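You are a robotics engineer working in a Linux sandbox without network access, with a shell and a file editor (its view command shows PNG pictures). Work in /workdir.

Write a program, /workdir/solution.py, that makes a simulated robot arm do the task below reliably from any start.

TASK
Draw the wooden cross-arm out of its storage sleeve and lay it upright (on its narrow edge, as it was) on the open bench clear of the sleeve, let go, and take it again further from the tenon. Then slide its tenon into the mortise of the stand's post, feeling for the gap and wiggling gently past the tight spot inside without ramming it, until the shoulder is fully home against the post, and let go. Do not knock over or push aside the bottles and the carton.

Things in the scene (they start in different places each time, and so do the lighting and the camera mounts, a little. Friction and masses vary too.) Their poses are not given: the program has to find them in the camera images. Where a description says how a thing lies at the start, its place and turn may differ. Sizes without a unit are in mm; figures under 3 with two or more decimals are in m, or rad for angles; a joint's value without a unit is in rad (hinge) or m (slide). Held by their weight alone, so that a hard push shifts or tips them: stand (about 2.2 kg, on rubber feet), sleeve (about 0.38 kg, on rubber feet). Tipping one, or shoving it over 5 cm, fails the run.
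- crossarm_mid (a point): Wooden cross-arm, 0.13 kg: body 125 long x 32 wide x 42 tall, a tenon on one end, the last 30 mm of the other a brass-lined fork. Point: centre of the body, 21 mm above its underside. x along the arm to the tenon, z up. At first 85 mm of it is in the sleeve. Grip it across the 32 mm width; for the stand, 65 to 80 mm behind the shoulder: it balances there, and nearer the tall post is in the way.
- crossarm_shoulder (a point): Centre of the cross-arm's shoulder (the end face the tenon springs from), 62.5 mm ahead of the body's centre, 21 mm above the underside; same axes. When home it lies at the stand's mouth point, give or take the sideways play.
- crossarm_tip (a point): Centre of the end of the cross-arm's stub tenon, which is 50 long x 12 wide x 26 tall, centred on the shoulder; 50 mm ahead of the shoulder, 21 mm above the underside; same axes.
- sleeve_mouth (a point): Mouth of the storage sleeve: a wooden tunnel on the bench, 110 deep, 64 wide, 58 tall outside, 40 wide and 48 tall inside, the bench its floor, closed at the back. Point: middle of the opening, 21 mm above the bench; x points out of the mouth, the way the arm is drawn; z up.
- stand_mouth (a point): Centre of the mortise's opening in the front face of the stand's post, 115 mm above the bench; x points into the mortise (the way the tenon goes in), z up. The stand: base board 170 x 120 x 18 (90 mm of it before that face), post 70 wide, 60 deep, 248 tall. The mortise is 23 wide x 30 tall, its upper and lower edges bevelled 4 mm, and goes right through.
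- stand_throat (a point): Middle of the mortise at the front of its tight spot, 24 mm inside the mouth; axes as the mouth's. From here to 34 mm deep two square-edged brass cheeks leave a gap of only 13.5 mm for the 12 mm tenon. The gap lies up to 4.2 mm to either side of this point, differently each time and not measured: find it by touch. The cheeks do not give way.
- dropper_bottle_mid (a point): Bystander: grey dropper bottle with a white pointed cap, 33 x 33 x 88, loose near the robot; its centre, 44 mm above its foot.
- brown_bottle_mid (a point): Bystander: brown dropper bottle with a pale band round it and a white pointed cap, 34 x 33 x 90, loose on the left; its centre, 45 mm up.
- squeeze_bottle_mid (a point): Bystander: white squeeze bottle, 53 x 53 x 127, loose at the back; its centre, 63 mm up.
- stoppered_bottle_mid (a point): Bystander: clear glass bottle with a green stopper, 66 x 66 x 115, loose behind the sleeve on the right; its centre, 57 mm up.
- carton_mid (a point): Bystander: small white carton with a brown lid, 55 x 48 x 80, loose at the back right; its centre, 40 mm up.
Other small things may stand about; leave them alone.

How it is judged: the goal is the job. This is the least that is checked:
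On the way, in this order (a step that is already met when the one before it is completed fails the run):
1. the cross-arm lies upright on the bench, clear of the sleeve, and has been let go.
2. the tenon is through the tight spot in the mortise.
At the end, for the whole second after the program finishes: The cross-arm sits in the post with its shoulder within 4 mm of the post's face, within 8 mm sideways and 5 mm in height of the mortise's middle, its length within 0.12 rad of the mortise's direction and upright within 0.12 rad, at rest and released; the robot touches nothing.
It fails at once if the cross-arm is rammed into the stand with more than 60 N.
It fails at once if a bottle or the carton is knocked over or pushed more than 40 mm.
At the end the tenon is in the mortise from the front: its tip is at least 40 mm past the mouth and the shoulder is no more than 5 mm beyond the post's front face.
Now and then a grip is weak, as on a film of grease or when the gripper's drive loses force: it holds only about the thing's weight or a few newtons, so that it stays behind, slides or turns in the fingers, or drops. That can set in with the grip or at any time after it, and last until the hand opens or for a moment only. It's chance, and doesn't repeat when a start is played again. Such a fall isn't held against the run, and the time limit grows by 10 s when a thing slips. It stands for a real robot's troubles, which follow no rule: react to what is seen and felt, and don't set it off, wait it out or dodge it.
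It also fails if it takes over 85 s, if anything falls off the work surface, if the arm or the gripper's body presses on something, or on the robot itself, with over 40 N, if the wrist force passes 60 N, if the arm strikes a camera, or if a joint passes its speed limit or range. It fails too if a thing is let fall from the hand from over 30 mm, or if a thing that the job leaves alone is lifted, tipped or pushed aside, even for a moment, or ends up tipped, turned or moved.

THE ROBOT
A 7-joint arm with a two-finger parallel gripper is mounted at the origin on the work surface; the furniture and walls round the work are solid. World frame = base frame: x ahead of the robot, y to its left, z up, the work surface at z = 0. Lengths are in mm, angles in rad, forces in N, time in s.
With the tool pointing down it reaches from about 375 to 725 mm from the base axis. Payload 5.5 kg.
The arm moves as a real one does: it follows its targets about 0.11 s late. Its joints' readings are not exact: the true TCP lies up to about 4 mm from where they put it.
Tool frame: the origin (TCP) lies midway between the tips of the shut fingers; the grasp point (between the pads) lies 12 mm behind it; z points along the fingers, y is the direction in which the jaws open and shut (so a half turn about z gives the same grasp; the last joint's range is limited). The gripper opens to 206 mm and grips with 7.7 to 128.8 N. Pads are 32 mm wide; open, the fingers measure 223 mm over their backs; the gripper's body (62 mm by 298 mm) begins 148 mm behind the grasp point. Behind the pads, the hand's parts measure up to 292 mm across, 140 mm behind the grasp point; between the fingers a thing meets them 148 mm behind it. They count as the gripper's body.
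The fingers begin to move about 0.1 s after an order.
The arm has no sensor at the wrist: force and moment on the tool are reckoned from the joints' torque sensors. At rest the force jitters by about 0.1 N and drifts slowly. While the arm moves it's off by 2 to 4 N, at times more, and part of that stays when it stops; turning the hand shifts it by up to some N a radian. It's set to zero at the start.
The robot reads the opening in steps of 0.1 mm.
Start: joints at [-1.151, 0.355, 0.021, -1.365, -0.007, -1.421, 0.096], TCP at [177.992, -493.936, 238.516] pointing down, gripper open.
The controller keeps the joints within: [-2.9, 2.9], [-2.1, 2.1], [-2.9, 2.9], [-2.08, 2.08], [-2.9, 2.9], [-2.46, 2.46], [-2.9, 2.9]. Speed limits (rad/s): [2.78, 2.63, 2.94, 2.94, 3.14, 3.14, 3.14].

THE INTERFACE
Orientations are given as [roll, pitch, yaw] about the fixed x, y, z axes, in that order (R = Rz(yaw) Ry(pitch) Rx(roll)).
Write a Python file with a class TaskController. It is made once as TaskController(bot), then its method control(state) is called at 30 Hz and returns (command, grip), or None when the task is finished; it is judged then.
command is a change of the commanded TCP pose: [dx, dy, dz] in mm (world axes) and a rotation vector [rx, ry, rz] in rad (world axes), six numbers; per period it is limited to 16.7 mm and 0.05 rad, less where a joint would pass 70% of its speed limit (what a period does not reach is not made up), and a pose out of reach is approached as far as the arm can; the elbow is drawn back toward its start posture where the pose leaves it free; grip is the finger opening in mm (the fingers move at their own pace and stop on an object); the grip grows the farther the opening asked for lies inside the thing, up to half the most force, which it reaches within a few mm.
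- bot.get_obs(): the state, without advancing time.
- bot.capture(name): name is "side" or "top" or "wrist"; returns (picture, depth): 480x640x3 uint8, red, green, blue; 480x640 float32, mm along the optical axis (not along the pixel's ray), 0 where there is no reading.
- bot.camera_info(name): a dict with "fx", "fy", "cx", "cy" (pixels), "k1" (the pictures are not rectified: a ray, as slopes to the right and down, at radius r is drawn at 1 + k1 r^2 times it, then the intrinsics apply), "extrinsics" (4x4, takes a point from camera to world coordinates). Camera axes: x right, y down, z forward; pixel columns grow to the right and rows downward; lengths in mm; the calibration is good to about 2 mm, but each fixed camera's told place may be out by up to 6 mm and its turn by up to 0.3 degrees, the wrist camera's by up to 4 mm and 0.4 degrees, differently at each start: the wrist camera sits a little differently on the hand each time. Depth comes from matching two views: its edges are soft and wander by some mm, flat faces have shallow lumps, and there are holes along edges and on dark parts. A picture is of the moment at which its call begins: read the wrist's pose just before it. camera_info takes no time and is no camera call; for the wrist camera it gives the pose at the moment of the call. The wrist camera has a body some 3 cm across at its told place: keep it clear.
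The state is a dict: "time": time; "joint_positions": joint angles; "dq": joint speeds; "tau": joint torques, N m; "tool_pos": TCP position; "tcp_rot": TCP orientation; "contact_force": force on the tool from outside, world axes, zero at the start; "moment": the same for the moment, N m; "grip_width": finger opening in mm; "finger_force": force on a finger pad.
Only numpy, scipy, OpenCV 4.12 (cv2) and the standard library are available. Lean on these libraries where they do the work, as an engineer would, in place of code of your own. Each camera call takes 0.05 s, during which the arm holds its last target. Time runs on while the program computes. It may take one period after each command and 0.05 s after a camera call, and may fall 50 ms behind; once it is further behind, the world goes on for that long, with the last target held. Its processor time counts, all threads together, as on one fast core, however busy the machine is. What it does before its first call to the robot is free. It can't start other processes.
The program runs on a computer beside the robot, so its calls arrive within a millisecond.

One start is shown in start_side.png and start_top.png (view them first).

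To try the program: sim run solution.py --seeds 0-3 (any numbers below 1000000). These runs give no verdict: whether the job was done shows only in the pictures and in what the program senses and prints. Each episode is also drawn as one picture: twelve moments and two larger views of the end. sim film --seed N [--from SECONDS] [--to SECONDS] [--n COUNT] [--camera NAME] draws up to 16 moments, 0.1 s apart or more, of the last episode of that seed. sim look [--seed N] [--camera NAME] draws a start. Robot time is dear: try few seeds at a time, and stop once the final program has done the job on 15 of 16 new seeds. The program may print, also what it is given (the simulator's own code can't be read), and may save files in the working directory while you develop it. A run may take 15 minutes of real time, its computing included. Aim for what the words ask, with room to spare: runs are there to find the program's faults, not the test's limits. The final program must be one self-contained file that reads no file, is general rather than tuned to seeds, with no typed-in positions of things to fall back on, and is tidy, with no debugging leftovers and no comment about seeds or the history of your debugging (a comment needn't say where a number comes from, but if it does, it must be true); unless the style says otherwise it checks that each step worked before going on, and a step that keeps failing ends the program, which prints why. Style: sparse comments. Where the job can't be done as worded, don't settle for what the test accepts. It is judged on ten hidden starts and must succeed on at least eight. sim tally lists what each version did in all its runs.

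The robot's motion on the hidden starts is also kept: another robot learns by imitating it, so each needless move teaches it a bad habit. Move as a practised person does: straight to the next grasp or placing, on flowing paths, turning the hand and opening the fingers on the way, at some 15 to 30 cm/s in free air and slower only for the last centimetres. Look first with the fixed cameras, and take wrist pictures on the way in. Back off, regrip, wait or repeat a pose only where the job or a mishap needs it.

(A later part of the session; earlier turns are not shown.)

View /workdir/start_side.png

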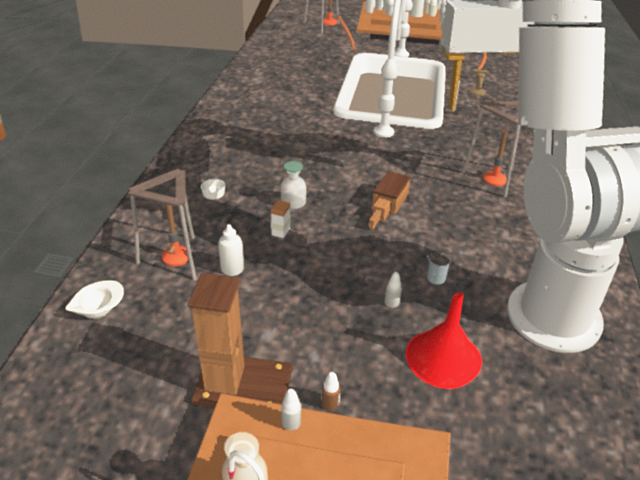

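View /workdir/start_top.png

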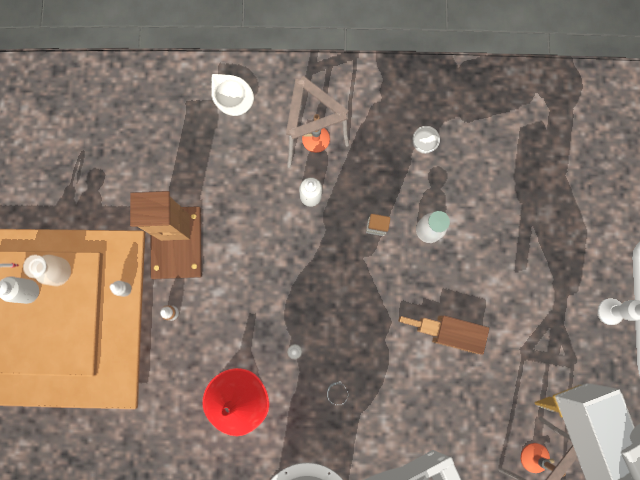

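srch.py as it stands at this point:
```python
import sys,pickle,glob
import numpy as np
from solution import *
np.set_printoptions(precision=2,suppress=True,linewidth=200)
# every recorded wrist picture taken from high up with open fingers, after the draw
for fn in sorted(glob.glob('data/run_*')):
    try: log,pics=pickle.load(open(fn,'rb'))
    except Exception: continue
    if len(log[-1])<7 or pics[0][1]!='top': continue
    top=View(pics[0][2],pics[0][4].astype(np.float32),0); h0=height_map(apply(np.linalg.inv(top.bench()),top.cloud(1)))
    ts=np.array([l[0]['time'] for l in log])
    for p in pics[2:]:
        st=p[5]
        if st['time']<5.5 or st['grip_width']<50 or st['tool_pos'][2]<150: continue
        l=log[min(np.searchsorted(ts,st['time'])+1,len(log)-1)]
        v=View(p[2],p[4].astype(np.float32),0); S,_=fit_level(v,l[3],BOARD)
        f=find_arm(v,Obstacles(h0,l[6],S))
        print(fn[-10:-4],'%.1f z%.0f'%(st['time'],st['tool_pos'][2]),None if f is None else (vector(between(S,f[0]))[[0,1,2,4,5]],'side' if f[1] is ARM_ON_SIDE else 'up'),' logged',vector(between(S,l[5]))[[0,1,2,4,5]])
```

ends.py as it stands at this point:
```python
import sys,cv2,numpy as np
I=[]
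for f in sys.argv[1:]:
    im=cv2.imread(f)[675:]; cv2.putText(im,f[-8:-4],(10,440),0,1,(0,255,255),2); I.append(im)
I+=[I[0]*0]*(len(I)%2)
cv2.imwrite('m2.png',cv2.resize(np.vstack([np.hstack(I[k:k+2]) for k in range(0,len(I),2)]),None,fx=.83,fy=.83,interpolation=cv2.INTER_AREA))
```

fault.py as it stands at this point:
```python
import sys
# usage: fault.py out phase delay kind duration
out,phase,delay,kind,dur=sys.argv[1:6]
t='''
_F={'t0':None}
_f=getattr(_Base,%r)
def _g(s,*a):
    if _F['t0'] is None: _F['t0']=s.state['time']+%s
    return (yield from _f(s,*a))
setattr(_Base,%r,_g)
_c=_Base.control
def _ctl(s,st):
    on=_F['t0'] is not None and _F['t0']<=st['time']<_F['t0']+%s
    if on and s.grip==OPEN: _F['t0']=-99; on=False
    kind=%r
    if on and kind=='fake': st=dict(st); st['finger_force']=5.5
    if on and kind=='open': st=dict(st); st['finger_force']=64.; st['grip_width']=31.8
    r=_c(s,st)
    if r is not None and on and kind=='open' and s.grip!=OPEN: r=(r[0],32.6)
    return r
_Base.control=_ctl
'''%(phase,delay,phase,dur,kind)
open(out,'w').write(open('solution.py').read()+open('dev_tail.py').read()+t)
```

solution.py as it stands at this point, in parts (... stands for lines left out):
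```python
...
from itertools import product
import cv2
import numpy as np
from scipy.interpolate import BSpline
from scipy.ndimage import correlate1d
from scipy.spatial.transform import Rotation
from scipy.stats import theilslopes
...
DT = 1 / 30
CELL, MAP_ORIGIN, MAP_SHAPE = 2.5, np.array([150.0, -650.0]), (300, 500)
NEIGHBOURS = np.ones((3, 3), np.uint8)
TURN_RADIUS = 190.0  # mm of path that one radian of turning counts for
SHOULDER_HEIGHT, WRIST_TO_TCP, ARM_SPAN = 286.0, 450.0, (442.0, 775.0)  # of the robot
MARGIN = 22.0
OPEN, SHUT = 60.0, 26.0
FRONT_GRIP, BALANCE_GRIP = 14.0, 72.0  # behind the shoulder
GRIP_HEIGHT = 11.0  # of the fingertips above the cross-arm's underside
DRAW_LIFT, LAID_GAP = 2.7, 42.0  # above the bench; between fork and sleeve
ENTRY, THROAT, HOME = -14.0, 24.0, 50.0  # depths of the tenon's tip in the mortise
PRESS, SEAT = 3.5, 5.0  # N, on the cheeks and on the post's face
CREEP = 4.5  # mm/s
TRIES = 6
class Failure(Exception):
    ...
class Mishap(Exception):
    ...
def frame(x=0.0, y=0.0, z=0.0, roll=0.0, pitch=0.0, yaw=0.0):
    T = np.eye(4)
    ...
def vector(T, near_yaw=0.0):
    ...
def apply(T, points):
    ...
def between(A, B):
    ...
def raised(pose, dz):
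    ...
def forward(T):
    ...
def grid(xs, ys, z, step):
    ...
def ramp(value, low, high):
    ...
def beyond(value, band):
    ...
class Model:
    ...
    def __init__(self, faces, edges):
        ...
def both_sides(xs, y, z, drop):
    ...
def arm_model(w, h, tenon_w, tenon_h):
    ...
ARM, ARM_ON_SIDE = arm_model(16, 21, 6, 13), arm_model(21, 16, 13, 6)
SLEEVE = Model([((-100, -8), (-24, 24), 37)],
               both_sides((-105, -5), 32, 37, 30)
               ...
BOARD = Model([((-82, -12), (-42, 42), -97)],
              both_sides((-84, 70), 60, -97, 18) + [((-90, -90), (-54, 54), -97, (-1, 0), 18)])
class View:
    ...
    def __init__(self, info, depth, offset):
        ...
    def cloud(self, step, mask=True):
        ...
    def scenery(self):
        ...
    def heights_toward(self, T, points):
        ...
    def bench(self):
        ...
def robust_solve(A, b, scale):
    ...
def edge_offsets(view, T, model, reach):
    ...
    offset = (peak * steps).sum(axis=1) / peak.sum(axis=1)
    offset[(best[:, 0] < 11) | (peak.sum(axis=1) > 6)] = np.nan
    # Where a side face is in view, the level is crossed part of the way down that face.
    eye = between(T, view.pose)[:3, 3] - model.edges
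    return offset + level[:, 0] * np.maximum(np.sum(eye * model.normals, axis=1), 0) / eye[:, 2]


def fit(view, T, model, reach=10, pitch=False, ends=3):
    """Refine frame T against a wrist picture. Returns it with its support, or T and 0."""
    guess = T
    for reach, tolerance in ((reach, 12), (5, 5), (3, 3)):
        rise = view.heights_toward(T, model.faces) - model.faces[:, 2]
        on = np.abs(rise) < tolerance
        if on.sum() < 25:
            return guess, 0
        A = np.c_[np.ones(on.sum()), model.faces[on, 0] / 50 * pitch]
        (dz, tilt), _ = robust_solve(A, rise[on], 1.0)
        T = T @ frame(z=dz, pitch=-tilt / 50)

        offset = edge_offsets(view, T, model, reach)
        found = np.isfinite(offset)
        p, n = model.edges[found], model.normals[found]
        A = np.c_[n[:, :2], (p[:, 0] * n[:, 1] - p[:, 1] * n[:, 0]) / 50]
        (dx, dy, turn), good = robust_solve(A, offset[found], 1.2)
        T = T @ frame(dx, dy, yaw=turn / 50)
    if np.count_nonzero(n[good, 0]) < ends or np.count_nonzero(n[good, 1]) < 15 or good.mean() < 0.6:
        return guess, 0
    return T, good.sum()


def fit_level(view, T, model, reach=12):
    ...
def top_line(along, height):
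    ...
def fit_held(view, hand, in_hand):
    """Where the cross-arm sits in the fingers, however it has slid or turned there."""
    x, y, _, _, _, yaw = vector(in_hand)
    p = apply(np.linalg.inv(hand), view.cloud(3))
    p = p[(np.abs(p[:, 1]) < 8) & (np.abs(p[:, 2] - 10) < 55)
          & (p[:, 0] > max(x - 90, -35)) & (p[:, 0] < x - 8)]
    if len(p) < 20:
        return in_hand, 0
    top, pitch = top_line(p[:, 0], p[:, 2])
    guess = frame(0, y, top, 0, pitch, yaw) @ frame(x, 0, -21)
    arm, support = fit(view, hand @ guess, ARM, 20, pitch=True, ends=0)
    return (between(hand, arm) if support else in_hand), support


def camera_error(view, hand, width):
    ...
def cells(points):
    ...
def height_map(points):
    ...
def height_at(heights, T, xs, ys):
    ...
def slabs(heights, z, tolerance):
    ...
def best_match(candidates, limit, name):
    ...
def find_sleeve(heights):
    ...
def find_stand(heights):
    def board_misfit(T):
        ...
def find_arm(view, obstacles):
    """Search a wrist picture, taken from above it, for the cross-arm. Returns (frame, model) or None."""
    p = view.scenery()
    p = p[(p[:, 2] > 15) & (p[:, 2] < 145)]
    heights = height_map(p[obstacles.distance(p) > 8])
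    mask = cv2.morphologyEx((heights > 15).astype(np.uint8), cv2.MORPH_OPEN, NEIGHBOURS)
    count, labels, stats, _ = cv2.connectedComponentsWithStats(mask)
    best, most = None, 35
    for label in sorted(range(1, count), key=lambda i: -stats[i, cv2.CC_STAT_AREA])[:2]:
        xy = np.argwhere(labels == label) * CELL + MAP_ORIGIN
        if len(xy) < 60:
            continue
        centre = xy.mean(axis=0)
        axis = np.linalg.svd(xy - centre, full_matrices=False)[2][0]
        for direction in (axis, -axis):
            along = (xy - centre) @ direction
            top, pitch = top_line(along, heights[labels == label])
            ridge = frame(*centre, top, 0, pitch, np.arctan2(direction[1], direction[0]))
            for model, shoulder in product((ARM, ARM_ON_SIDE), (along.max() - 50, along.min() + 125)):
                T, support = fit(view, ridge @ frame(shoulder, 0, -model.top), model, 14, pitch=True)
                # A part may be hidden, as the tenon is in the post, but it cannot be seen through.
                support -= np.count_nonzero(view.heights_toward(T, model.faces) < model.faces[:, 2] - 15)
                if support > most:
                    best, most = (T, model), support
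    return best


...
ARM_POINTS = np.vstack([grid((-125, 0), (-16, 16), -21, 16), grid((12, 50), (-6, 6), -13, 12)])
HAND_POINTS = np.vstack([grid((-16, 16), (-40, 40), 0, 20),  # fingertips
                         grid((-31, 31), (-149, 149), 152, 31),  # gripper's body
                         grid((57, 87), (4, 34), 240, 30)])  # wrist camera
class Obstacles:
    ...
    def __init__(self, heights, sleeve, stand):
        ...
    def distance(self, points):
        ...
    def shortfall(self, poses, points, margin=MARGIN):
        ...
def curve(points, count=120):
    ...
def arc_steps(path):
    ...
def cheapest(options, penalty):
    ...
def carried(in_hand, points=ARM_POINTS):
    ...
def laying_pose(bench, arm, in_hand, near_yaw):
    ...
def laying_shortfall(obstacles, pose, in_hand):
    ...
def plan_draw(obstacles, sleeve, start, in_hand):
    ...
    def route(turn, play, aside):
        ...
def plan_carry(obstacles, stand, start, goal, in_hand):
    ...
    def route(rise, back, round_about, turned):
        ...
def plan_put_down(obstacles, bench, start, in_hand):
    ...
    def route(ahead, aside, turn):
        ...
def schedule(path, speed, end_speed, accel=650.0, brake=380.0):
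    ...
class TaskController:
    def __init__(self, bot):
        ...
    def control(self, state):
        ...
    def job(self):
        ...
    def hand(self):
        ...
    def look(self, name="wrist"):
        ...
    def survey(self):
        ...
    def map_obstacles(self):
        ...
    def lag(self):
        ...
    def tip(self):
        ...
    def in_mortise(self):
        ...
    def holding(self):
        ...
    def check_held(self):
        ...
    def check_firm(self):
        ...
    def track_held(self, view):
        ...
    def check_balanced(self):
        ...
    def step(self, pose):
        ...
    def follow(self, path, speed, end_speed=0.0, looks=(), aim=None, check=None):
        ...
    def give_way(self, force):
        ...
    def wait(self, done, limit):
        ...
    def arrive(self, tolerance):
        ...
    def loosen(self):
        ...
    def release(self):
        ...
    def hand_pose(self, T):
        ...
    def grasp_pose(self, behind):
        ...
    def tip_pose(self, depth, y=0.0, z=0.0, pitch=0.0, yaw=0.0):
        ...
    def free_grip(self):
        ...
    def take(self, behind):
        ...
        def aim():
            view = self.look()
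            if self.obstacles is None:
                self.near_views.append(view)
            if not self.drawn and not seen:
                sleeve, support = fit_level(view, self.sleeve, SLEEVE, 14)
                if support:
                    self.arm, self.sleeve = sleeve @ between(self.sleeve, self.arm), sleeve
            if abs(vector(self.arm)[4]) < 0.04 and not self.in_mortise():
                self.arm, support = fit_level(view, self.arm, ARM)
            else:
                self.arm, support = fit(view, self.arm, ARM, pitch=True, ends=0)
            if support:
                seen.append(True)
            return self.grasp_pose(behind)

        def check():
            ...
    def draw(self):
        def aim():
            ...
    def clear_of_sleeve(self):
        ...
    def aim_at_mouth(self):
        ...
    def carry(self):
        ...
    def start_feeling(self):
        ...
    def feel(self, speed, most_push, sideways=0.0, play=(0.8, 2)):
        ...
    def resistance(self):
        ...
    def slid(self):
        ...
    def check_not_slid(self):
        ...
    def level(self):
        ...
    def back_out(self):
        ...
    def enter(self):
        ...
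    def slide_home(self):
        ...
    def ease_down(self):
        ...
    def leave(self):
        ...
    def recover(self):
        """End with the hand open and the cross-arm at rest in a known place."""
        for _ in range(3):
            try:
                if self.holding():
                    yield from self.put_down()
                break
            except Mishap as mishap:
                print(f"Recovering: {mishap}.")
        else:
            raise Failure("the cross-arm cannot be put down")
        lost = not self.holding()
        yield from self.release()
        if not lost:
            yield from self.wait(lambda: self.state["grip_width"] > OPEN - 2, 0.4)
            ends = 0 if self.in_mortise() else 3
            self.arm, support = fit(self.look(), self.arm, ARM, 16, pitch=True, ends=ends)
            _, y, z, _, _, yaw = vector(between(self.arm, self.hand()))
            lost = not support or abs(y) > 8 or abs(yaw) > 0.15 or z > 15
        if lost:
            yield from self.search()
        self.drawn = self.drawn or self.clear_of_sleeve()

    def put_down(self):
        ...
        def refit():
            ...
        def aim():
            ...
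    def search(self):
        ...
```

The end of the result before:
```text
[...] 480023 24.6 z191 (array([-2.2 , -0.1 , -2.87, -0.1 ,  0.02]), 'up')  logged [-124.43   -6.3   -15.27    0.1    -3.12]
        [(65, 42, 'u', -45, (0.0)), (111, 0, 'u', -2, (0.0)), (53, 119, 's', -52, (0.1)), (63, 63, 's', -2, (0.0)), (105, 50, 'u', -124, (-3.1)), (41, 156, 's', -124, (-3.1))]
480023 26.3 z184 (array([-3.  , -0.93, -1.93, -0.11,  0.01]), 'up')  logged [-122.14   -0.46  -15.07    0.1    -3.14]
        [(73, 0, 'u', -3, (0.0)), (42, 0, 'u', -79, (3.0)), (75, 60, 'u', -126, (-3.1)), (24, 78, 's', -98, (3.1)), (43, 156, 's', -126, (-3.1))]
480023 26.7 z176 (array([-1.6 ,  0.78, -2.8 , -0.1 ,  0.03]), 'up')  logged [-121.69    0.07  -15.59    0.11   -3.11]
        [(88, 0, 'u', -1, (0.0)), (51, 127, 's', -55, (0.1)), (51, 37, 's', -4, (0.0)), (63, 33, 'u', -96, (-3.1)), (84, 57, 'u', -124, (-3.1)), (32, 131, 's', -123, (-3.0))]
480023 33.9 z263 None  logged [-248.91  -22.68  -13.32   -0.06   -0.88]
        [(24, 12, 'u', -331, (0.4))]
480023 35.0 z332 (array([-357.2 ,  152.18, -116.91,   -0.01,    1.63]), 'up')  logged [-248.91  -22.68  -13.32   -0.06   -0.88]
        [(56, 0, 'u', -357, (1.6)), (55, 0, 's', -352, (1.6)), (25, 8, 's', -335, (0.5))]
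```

```bash
cd /workdir && python3 - <<'E'
s=open('solution.py').read()
def rep(a,b):
    global s
    assert s.count(a)==1,(a,s.count(a))
    s=s.replace(a,b)
rep('''            for model, shoulder in product((ARM, ARM_ON_SIDE), (along.max() - 50, along.min() + 125)):
                T, support = fit(view, ridge @ frame(shoulder, 0, -model.top), model, 14, pitch=True)
                # A part may be hidden, as the tenon is in the post, but it cannot be seen through.
                support -= np.count_nonzero(view.heights_toward(T, model.faces) < model.faces[:, 2] - 15)
                if support > most:
''','''            for model, shoulder in product((ARM, ARM_ON_SIDE), along.max() + np.array([-48, -20, 8])):
                T, support = fit(view, ridge @ frame(shoulder, 0, -model.top), model, 16, pitch=True)
                # A part may be hidden, as the tenon is in the post, but it cannot be seen through.
                through = view.heights_toward(T, model.faces) < model.faces[:, 2] - 12
                if support > most and through.sum() < 8:
''')
rep("best, most = None, 35","best, most = None, 70")
open('solution.py','w').write(s)
E
python3 srch.py
```

```text
778662 16.3 z175 (array([-3.83, -1.34, -2.5 , -0.11, -0.01]), 'up')  logged [-2.04 -4.47 -2.59 -0.11 -0.01]
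783558 18.8 z181 (array([-4.22,  2.01, -2.9 , -0.1 , -0.01]), 'up')  logged [-1.99  2.78 -2.69 -0.1  -0.01]
905525 20.0 z175 (array([-3.34, -1.16, -2.51, -0.1 , -0.01]), 'up')  logged [-1.97 -4.45 -2.45 -0.1  -0.01]
066898 17.1 z168 (array([-2.59, -0.5 , -2.49, -0.1 ,  0.  ]), 'up')  logged [ 0.16  0.09 -2.36 -0.1   0.  ]
067377 22.4 z167 (array([-2.61, -1.08, -2.73, -0.1 ,  0.02]), 'up')  logged [-0.58 -4.51 -2.55 -0.1   0.01]
158766 17.9 z167 (array([-3.04, -0.78, -2.6 , -0.1 ,  0.  ]), 'up')  logged [-4.13 -1.04 -2.59 -0.1   0.  ]
158943 16.8 z167 (array([-3.3 , -1.72, -3.03, -0.1 ,  0.01]), 'up')  logged [-6.21 -1.05 -3.09 -0.1   0.01]
258897 9.7 z190 (array([ -21.13, -113.87,  -94.54,    0.  ,    0.18]), 'up')  logged [ -21.63 -113.08  -94.68    0.      0.18]
258897 9.8 z190 (array([ -21.4 , -114.08,  -94.6 ,    0.  ,    0.18]), 'up')  logged [ -21.86 -113.32  -94.6     0.      0.18]
258897 10.3 z161 (array([ -21.45, -113.6 ,  -94.75,    0.  ,    0.19]), 'up')  logged [ -21.61 -112.75  -94.65    0.      0.19]
258897 25.0 z167 (array([-3.16, -5.33, -3.9 , -0.1 ,  0.02]), 'up')  logged [-3.34 -4.51 -3.79 -0.1   0.02]
411694 22.2 z168 (array([-3.44, -2.54, -3.1 , -0.09,  0.01]), 'up')  logged [-2.45 -4.18 -3.19 -0.09  0.01]
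474883 25.9 z166 (array([-3.71, -4.45, -2.9 , -0.1 , -0.01]), 'up')  logged [-4.4  -3.08 -2.94 -0.1  -0.01]
678994 18.3 z163 (array([-3.66,  1.92, -2.48, -0.1 ,  0.01]), 'up')  logged [-5.25  1.18 -2.43 -0.1   0.01]
681544 17.9 z165 (array([-3.54, -1.6 , -2.53, -0.1 , -0.  ]), 'up')  logged [-0.78 -2.25 -2.55 -0.1  -0.  ]
681750 18.9 z165 (array([-3.13,  1.66, -2.57, -0.1 ,  0.  ]), 'up')  logged [-5.88  3.35 -2.64 -0.1   0.  ]
688776 19.9 z163 None  logged [-4.67  4.28 -3.29 -0.1  -0.01]
984464 18.3 z164 (array([-2.75,  1.9 , -3.  , -0.09,  0.04]), 'up')  logged [-4.4   1.18 -2.95 -0.1   0.04]
003619 23.7 z168 (array([-3.63, -5.45, -3.16, -0.1 , -0.01]), 'up')  logged [-4.44 -4.   -3.32 -0.1  -0.  ]
122984 11.2 z190 (array([-136.49,   73.47,  -99.73,    0.  ,    1.22]), 'side')  logged [-137.93   72.76  -99.79    0.      1.22]
123275 10.7 z191 (array([-111.17,  -58.47,  -92.09,   -0.06,    0.74]), 'side')  logged [-108.1   -60.48  -92.07   -0.06    0.74]
125030 10.2 z191 (array([-123.49,  -68.46,  -99.32,   -0.  ,   -0.13]), 'side')  logged [-120.37  -66.44  -99.29   -0.     -0.13]
496330 21.6 z166 (array([-3.29, -4.17, -3.2 , -0.1 ,  0.01]), 'up')  logged [-4.84 -4.82 -3.1  -0.1   0.01]
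509003 20.2 z165 (array([-3.9 ,  1.34, -2.3 , -0.1 ,  0.01]), 'up')  logged [-0.42  2.56 -2.13 -0.1   0.01]
800748 13.7 z190 (array([-53.22,  -0.92, -67.16,  -0.22,   0.  ]), 'up')  logged [-53.36   1.14 -67.26  -0.22  -0.  ]
800748 13.9 z190 (array([-53.24,  -1.32, -67.31,  -0.22,  -0.  ]), 'up')  logged [-53.62   0.9  -67.23  -0.22  -0.  ]
800748 14.3 z178 (array([-54.36,  -0.61, -67.23,  -0.22,  -0.01]), 'up')  logged [-54.7    1.64 -67.25  -0.22  -0.01]
800748 33.2 z165 (array([-2.79, -4.66, -2.72, -0.09,  0.01]), 'up')  logged [-3.14 -2.54 -2.73 -0.09  0.01]
894024 21.7 z165 (array([-2.7 ,  0.45, -2.59, -0.1 , -0.  ]), 'up')  logged [-0.85  1.21 -2.78 -0.1  -0.  ]
480023 23.9 z169 (array([-3.02,  0.18, -2.48, -0.1 ,  0.03]), 'up')  logged [-3.04 -3.57 -2.56 -0.1   0.03]
480023 24.6 z191 (array([-2.09, -0.12, -2.75, -0.1 ,  0.02]), 'up')  logged [-124.43   -6.3   -15.27    0.1    -3.12]
480023 26.3 z184 None  logged [-122.14   -0.46  -15.07    0.1    -3.14]
480023 26.7 z176 (array([-1.14,  0.84, -2.56, -0.1 ,  0.03]), 'up')  logged [-121.69    0.07  -15.59    0.11   -3.11]
480023 33.9 z263 None  logged [-248.91  -22.68  -13.32   -0.06   -0.88]
480023 35.0 z332 None  logged [-248.91  -22.68  -13.32   -0.06   -0.88]
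```

```bash
cd /workdir && python3 - <<'E'
base=open('solution.py').read()+open('dev_tail.py').read()
open('fe.py','w').write(base+'''
_l=_Base.leave
_F={'n':0}
def _leave(s):
    _F['n']+=1
    if _F['n']==1: s.face=s.face@frame(4)
    return (yield from _l(s))
_Base.leave=_leave
''')
open('ff.py','w').write(base+'''
_F={'t0':None}
_c=_Base.control
def _ctl(s,st):
    if _F['t0'] is None and s.in_hand is not None and s.in_mortise() and s.tip()[0]>30: _F['t0']=st['time']
    on=_F['t0'] is not None and st['time']<_F['t0']+2.5
    if on and s.grip==OPEN: _F['t0']=-99; on=False
    if on: st=dict(st); st['finger_force']=64.; st['grip_width']=31.8
    r=_c(s,st)
    if r is not None and on and s.grip!=OPEN: r=(r[0],32.6)
    return r
_Base.control=_ctl
''')
E
sim run fe.py --seeds 15 | tee out2.txt; sim run ff.py --seeds 16 | tee out.txt; sim tally | tail -4
```

```text
seed 15: ran (30.76 s, 0.16 s of it while the program computed)
  peaks (forces smoothed over 0.04 s; joint_speed as a share of its limit): {'wrist_N': 15.86, 'joint_speed': 0.44}
  printed:
      > take (14.0,) t=0.05 ih None tip [ -41.94 -324.2   -94.      0.      1.57]
            peak 6.3
      > draw () t=3.83 ih [14.38 10.88  0.  ] tip [ -53.36 -327.18  -91.49    0.      1.6 ]
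            peak 2.7
      > take (72.0,) t=5.32 ih None tip [ -55.68 -198.63  -91.19    0.      1.62]
            peak 3.6
      > carry () t=6.37 ih [74.32 12.2   0.01] tip [ -54.54 -198.58  -91.19    0.      1.62]
            peak 4.1
      > enter () t=9.20 ih [73.61 12.23  0.  ] tip [-18.86  -0.71   2.25  -0.    -0.  ]
            peak 1.3
      > slide_home () t=10.98 ih [73.61 12.23  0.  ] tip [19.53 -0.3   0.56 -0.    0.  ]
            peak 3.9
      > ease_down () t=15.25 ih [73.61 12.23  0.  ] tip [48.96 -0.08  0.08  0.    0.  ]
            peak 4.0
      > leave () t=16.32 ih [73.61 17.9  -0.09] tip [47.66 -1.06  2.   -0.09  0.  ]
    Recovering: the cross-arm does not sit home.
      > recover () t=17.32 ih None tip [46.13  1.67  2.96 -0.1   0.02]
      > search () t=17.32 ih None tip [46.13  1.67  2.96 -0.1   0.02]
            peak 7.6
            peak 0.0
      > take (72.0,) t=18.03 ih None tip [46.97 -0.02  2.44 -0.1   0.02]
            peak 2.8
      > level () t=19.77 ih [70.88  8.79  0.  ] tip [47.18 -0.63  2.31 -0.1   0.01]
            peak 8.2
      > enter () t=21.73 ih [70.78  9.57  0.  ] tip [49.61 -1.57 -0.51 -0.01 -0.01]
            peak 0.0
      > slide_home () t=21.73 ih [70.78  9.57  0.  ] tip [49.61 -1.57 -0.51 -0.01 -0.01]
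    Recovering: the cross-arm slid in the fingers.
      > recover () t=21.77 ih [54.55  9.54  0.  ] tip [33.4  -0.89 -0.66 -0.01 -0.  ]
      > put_down () t=21.77 ih [54.55  9.54  0.  ] tip [33.4  -0.89 -0.66 -0.01 -0.  ]
      > ease_down () t=21.82 ih [54.57  9.48  0.  ] tip [33.43 -0.73 -0.88 -0.    0.  ]
            peak 7.9
            peak 0.0
            peak 9.7
      > take (72.0,) t=23.31 ih None tip [31.52  0.6   1.72 -0.1   0.03]
            peak 5.5
      > level () t=24.32 ih [72.71 10.33 -0.  ] tip [31.5   1.25  1.71 -0.1   0.03]
            peak 13.2
      > enter () t=26.38 ih [88.01  8.59  0.01] tip [51.65  0.14 -1.16  0.01  0.01]
            peak 0.0
      > slide_home () t=26.38 ih [88.01  8.59  0.01] tip [51.65  0.14 -1.16  0.01  0.01]
            peak 3.0
      > ease_down () t=27.31 ih [84.81  8.63  0.01] tip [50.   -0.01 -0.91  0.02 -0.  ]
            peak 3.5
      > leave () t=28.41 ih [84.81 16.43 -0.09] tip [48.89  0.33  2.   -0.09  0.01]
    Done: the cross-arm is in the post. Its shoulder measures -1.5 mm from the face and 0.5 mm off the middle; it droops 0.105 rad.
            peak 5.1
    /workdir/data/run_1799221693340.pkl end 29.4083
seed 15 drawn, picture: /workdir/pics/film_47_15.png
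1 run
seed 16: ran (28.67 s, 0.26 s of it while the program computed)
  peaks (forces smoothed over 0.04 s; joint_speed as a share of its limit): {'wrist_N': 12.67, 'joint_speed': 0.45}
  printed:
      > take (14.0,) t=0.26 ih None tip [-103.29 -369.48  -94.      0.      2.06]
            peak 2.7
      > draw () t=4.36 ih [13.32 10.91 -0.  ] tip [ -94.04 -362.97  -91.23   -0.      2.  ]
            peak 2.9
      > take (72.0,) t=5.81 ih None tip [-141.01 -244.29  -90.99   -0.      1.96]
            peak 2.9
      > carry () t=6.86 ih [74.32 12.16 -0.  ] tip [-143.2  -245.18  -90.98   -0.      1.96]
            peak 4.7
      > enter () t=10.19 ih [74.22 12.26 -0.  ] tip [-19.65   0.     1.85   0.     0.  ]
            peak 1.9
      > slide_home () t=12.01 ih [74.22 12.26 -0.  ] tip [19.68 -0.36  0.53 -0.    0.  ]
    Recovering: the cross-arm slid in the fingers.
      > recover () t=19.07 ih [66.72  5.75 -0.18] tip [28.99 -3.48  3.02 -0.18  0.  ]
      > put_down () t=19.07 ih [66.72  5.75 -0.18] tip [28.99 -3.48  3.02 -0.18  0.  ]
            peak 8.1
            peak 0.7
      > take (72.0,) t=19.48 ih None tip [29.02 -2.74  2.87 -0.18  0.01]
            peak 3.8
      > level () t=20.56 ih [72.   10.39 -0.  ] tip [29.05 -4.71  2.88 -0.18  0.01]
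            peak 12.8
      > enter () t=23.48 ih [70.19  9.4   0.01] tip [33.94 -3.86 -1.51  0.01 -0.  ]
            peak 0.0
      > slide_home () t=23.48 ih [70.19  9.4   0.01] tip [33.94 -3.86 -1.51  0.01 -0.  ]
            peak 3.0
      > ease_down () t=25.43 ih [70.19  9.4   0.01] tip [48.47 -3.64 -1.69  0.01  0.  ]
            peak 3.8
      > leave () t=26.32 ih [70.19 15.67 -0.09] tip [46.63 -3.21  2.   -0.09  0.01]
    Done: the cross-arm is in the post. Its shoulder measures 2.0 mm from the face and 3.3 mm off the middle; it droops 0.101 rad.
            peak 6.9
    /workdir/data/run_1799221759857.pkl end 27.325
seed 16 drawn, picture: /workdir/pics/film_48_16.png
1 run
version 23, fe.py: 1 runs, on seeds 15; peak wrist force 23 N, highest fall 36 mm, largest shift of a thing to be left alone 209 mm
version 24, fe.py: 1 runs, on seeds 15; peak wrist force 16 N, highest fall 0 mm, largest shift of a thing to be left alone 0 mm
version 25, ff.py: 1 runs, on seeds 16; peak wrist force 13 N, highest fall 0 mm, largest shift of a thing to be left alone 0 mm
The program as it stands hasn't run.
```

```bash
cd /workdir && cat > dbg_end.py <<'E'
import sys,pickle,glob
import numpy as np
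import solution as so
from solution import *
np.set_printoptions(precision=1,suppress=True,linewidth=220)
eo=so.edge_offsets; L=[]
def spy(view,T,model,reach):
    o=eo(view,T,model,reach); e=(model.normals[:,0]!=0)&np.isfinite(o); L.append((model.edges[e,0],o[e])); return o
so.edge_offsets=spy
H=lambda st:frame(*st['tool_pos'],*st['tcp_rot'])@frame(roll=np.pi)
for fn in sys.argv[1:]:
    log,pics=pickle.load(open(fn,'rb')); ts=np.array([l[0]['time'] for l in log])
    for p in pics[2:]:
        st=p[5]
        if st['grip_width']>34: continue
        l=log[max(np.searchsorted(ts,st['time']-1e-6)-1,0)]; ih=l[4]
        d=between(l[3],H(st)@ih)[0,3]
        if d<-40: continue
        L.clear(); r,s=fit_held(View(p[2],p[4].astype(np.float32),0),H(st),ih)
        print(fn[-10:-4],'t%.2f gap %.1f x %.1f->%.1f'%(st['time'],d,ih[0,3],r[0,3]),[len(a) for a,b in L],L[0][0],L[0][1])
E
python3 dbg_end.py data/run_1799221693340.pkl data/run_1799221480023.pkl data/run_1799220894024.pkl data/run_1799221759857.pkl data/run_1799220496330.pkl
```

```text
693340 t12.85 gap -21.9 x 73.6->73.8 [11, 12, 12] [0. 0. 0. 0. 0. 0. 0. 0. 0. 0. 0.] [-7.   0.2  0.2 -0.2 -0.2  0.2  0.8  1.2  1.8  0.8  0.8]
693340 t13.60 gap -13.0 x 73.6->73.6 [11, 11, 12] [0. 0. 0. 0. 0. 0. 0. 0. 0. 0. 0.] [-6.8 -0.2 -0.8 -0.8  0.2  0.8  0.8  1.2  1.2 -0.5  0.2]
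693340 t19.77 gap -0.2 x 73.6->70.9 [11, 12, 12] [0. 0. 0. 0. 0. 0. 0. 0. 0. 0. 0.] [-9.2 -2.8 -3.  -3.2 -3.8 -3.2 -2.8 -2.2 -2.2 -2.8 -2.8]
693340 t21.73 gap -0.3 x 70.8->70.8 [0, 0, 0] [] []
693340 t21.77 gap -16.6 x 54.6->39.2 [1, 0, 0] [0.] [-18.]
693340 t21.82 gap -16.6 x 54.6->42.1 [1, 0, 0] [0.] [-13.8]
693340 t24.32 gap -36.2 x 54.6->48.6 [1, 0, 0] [0.] [-6.4]
693340 t26.38 gap 1.9 x 88.3->87.3 [1, 6, 0] [0.] [-7.2]
693340 t26.43 gap 1.8 x 88.0->87.9 [0, 0, 0] [] []
480023 t13.13 gap -21.9 x 73.8->73.6 [9, 11, 11] [0. 0. 0. 0. 0. 0. 0. 0. 0.] [-0.8 -0.8 -0.8 -0.2 -0.2  0.2  0.2 -0.2 -0.2]
480023 t13.88 gap -13.0 x 73.8->73.6 [11, 12, 12] [0. 0. 0. 0. 0. 0. 0. 0. 0. 0. 0.] [-12.2  -0.8  -0.2  -0.8  -0.8   0.2   0.8   0.5   0.8   0.2   0. ]
480023 t17.03 gap 6.1 x 73.8->73.8 [0, 0, 0] [] []
480023 t19.23 gap 7.6 x 73.8->62.7 [10, 12, 12] [0. 0. 0. 0. 0. 0. 0. 0. 0. 0.] [-11.  -11.  -11.2 -11.5 -12.  -11.5 -11.5 -11.  -11.  -10.8]
480023 t20.45 gap -0.0 x 62.6->62.3 [0, 0, 0] [] []
480023 t20.50 gap -0.2 x 62.3->62.1 [0, 0, 0] [] []
894024 t8.31 gap -18.7 x 71.8->69.3 [16, 16, 16] [ 0.  0.  0.  0.  0.  0.  0.  0.  0.  0.  0.  0. 50. 50. 50. 50.] [-2.8 -2.8 -2.2 -2.2 -1.2 -0.8 -0.8 -1.2 -1.8 -2.2 -2.2 -2.2 -2.8 -2.2 -2.2 -2.2]
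894024 t8.82 gap -39.0 x 71.6->70.1 [15, 16, 16] [ 0.  0.  0.  0.  0.  0.  0.  0.  0.  0.  0.  0. 50. 50. 50.] [-2.8 -2.8 -2.3 -2.  -1.5 -1.3 -0.8 -0.8 -1.8 -1.8 -1.8 -1.8 -2.8 -1.  -1.2]
894024 t14.19 gap -22.0 x 71.8->70.0 [11, 11, 11] [0. 0. 0. 0. 0. 0. 0. 0. 0. 0. 0.] [-2.8 -2.  -2.3 -1.3 -0.8 -1.3 -1.8 -2.3 -2.3 -2.3 -2.3]
894024 t15.01 gap -12.9 x 71.8->69.7 [11, 12, 11] [0. 0. 0. 0. 0. 0. 0. 0. 0. 0. 0.] [-2.8 -2.3 -2.3 -2.3 -1.8 -1.8 -1.3 -1.8 -2.3 -2.3 -2.3]
894024 t15.29 gap -9.1 x 71.8->69.2 [8, 8, 8] [0. 0. 0. 0. 0. 0. 0. 0.] [-2.8 -2.5 -2.5 -2.8 -2.5 -2.5 -2.5 -2.5]
894024 t17.93 gap -12.8 x 71.0->76.3 [12, 12, 12] [0. 0. 0. 0. 0. 0. 0. 0. 0. 0. 0. 0.] [5.7 5.2 5.2 4.7 5.7 6.2 5.7 5.7 5.2 5.2 5.2 5.2]
894024 t19.18 gap -2.4 x 78.2->78.3 [0, 0, 0] [] []
894024 t19.23 gap -2.4 x 78.1->78.1 [0, 0, 0] [] []
759857 t14.74 gap -26.4 x 74.2->71.7 [12, 12, 12] [0. 0. 0. 0. 0. 0. 0. 0. 0. 0. 0. 0.] [-1.8 -1.8 -2.8 -2.8 -3.2 -2.2 -2.2 -1.8 -2.2 -3.2 -3.2 -3.2]
759857 t18.32 gap -21.9 x 74.2->71.6 [12, 12, 12] [0. 0. 0. 0. 0. 0. 0. 0. 0. 0. 0. 0.] [-3.8 -2.2 -3.2 -3.2 -3.2 -2.2 -1.8 -1.8 -1.8 -2.2 -3.2 -3.2]
759857 t19.07 gap -12.7 x 74.2->64.4 [11, 12, 12] [0. 0. 0. 0. 0. 0. 0. 0. 0. 0. 0.] [-12.7 -11.9 -11.9 -12.4 -11.9 -11.9 -12.4 -12.9 -12.4 -11.9 -12.9]
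759857 t19.12 gap -11.8 x 74.2->63.4 [11, 12, 12] [0. 0. 0. 0. 0. 0. 0. 0. 0. 0. 0.] [-12.5 -12.5 -12.5 -13.5 -13.5 -13.  -12.7 -13.5 -13.5 -13.  -13. ]
759857 t20.56 gap -18.3 x 74.2->68.3 [12, 12, 12] [0. 0. 0. 0. 0. 0. 0. 0. 0. 0. 0. 0.] [-9.5 -6.2 -5.8 -5.8 -5.8 -5.8 -5.8 -5.2 -4.8 -5.2 -6.2 -5.5]
759857 t23.48 gap -15.3 x 70.9->67.9 [12, 12, 12] [0. 0. 0. 0. 0. 0. 0. 0. 0. 0. 0. 0.] [-3.8 -2.8 -3.2 -3.2 -2.2 -2.2 -1.8 -2.2 -2.2 -3.2 -3.2 -3.2]
759857 t23.52 gap -15.9 x 70.2->68.0 [11, 11, 11] [0. 0. 0. 0. 0. 0. 0. 0. 0. 0. 0.] [-4.  -2.2 -2.2 -2.2 -1.8 -1.8 -1.2 -1.2 -2.2 -2.2 -2.8]
759857 t23.88 gap -12.3 x 70.2->68.2 [11, 11, 11] [0. 0. 0. 0. 0. 0. 0. 0. 0. 0. 0.] [-2.8 -2.3 -2.3 -2.3 -1.5 -1.3 -1.3 -0.8 -2.  -1.8 -1.8]
496330 t13.41 gap -26.7 x 74.1->75.8 [12, 12, 12] [0. 0. 0. 0. 0. 0. 0. 0. 0. 0. 0. 0.] [1.8 2.8 2.8 3.2 3.8 3.2 2.8 2.8 3.2 2.  1.8 1.8]
496330 t17.16 gap -21.9 x 74.1->75.7 [12, 12, 12] [0. 0. 0. 0. 0. 0. 0. 0. 0. 0. 0. 0.] [1.8 2.2 2.2 2.8 3.2 3.8 3.2 2.8 2.8 1.8 1.8 2.2]
496330 t17.91 gap -12.7 x 74.1->75.8 [12, 12, 12] [0. 0. 0. 0. 0. 0. 0. 0. 0. 0. 0. 0.] [2.2 2.2 2.8 2.8 2.8 3.2 3.2 3.2 3.2 2.2 2.2 2.2]
```

```bash
cd /workdir && python3 - <<'E'
s=open('solution.py').read()
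def rep(a,b):
    global s
    assert s.count(a)==1,(a,s.count(a))
    s=s.replace(a,b)
rep('''        found = np.isfinite(offset)
''','''        found, at_end = np.isfinite(offset), model.normals[:, 0] != 0
        if np.count_nonzero(found & at_end) < 6:
            found &= ~at_end
''')
rep('''def fit(view, T, model, reach=10, pitch=False, ends=3):
    """Refine frame T against a wrist picture. Returns it with its support, or T and 0."""
''','''def fit(view, T, model, reach=10, pitch=False, need_end=True):
    """Refine frame T against a wrist picture. Returns it with its support, or T and 0."""
''')
rep('''    if np.count_nonzero(n[good, 0]) < ends or np.count_nonzero(n[good, 1]) < 15 or good.mean() < 0.6:
''','''    ends, sides = np.count_nonzero(n[good, :2], axis=0)
    if (need_end and ends < 3) or sides < 15 or good.mean() < 0.6:
''')
s=s.replace('pitch=True, ends=0)','pitch=True, need_end=False)')
rep('''            ends = 0 if self.in_mortise() else 3
            self.arm, support = fit(self.look(), self.arm, ARM, 16, pitch=True, ends=ends)
''','''            self.arm, support = fit(self.look(), self.arm, ARM, 16, pitch=True, need_end=not self.in_mortise())
''')
open('solution.py','w').write(s)
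E
grep -n "ends\b" solution.py; python3 dbg_end.py data/run_1799221693340.pkl | cut -c1-60; python3 srch.py | grep -c None; awk 'length>112' solution.py; sim run solution.py --seeds 3001-3004 | tee v1.txt; sim tally | tail -1; python3 ends.py $(grep -o '/workdir/pics/film\S*' v1.txt)
```

View /workdir/m2.png

```text
218:    ends, sides = np.count_nonzero(n[good, :2], axis=0)
219:    if (need_end and ends < 3) or sides < 15 or good.mean() < 0.6:
693340 t12.85 gap -21.9 x 73.6->73.8 [11, 12, 12] [0. 0. 0. 
693340 t13.60 gap -13.0 x 73.6->73.6 [11, 11, 12] [0. 0. 0. 
693340 t19.77 gap -0.2 x 73.6->70.9 [11, 12, 12] [0. 0. 0. 0
693340 t21.73 gap -0.3 x 70.8->70.8 [0, 0, 0] [] []
693340 t21.77 gap -16.6 x 54.6->54.5 [1, 0, 0] [0.] [-18.]
693340 t21.82 gap -16.6 x 54.6->54.6 [1, 0, 0] [0.] [-13.8]
693340 t24.32 gap -36.2 x 54.6->54.6 [1, 0, 0] [0.] [-6.4]
693340 t26.38 gap 1.9 x 88.3->88.1 [1, 0, 0] [0.] [-7.2]
693340 t26.43 gap 1.8 x 88.0->87.9 [0, 0, 0] [] []
4
seed 3001: ran (26.22 s, 0.33 s of it while the program computed)
  peaks (forces smoothed over 0.04 s; joint_speed as a share of its limit): {'wrist_N': 10.23, 'joint_speed': 0.36}
  printed:
    Recovering: the grip is weak.
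    Done: the cross-arm is in the post. Its shoulder measures 1.8 mm from the face and 4.0 mm off the middle; it droops 0.101 rad.
seed 3002: ran (23.13 s, 0.42 s of it while the program computed)
  peaks (forces smoothed over 0.04 s; joint_speed as a share of its limit): {'wrist_N': 10.28, 'joint_speed': 0.46}
  printed:
    Done: the cross-arm is in the post. Its shoulder measures 2.1 mm from the face and 2.1 mm off the middle; it droops 0.101 rad.
seed 3003: ran (20.11 s, 0.44 s of it while the program computed)
  peaks (forces smoothed over 0.04 s; joint_speed as a share of its limit): {'wrist_N': 7.16, 'joint_speed': 0.4}
  printed:
    Done: the cross-arm is in the post. Its shoulder measures 2.9 mm from the face and 2.5 mm off the middle; it droops 0.099 rad.
seed 3004: ran (18.79 s, 0.36 s of it while the program computed)
  peaks (forces smoothed over 0.04 s; joint_speed as a share of its limit): {'wrist_N': 6.19, 'joint_speed': 0.37}
  printed:
    Done: the cross-arm is in the post. Its shoulder measures 2.0 mm from the face and 0.0 mm off the middle; it droops 0.098 rad.
seed 3001 drawn, picture: /workdir/pics/film_52_3001.png
seed 3002 drawn, picture: /workdir/pics/film_52_3002.png
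seed 3003 drawn, picture: /workdir/pics/film_52_3003.png
seed 3004 drawn, picture: /workdir/pics/film_52_3004.png
4 run
version 26, solution.py as it stands: 4 runs, on seeds 3001-3004; peak wrist force 10 N, highest fall 0 mm, largest shift of a thing to be left alone 0 mm
```

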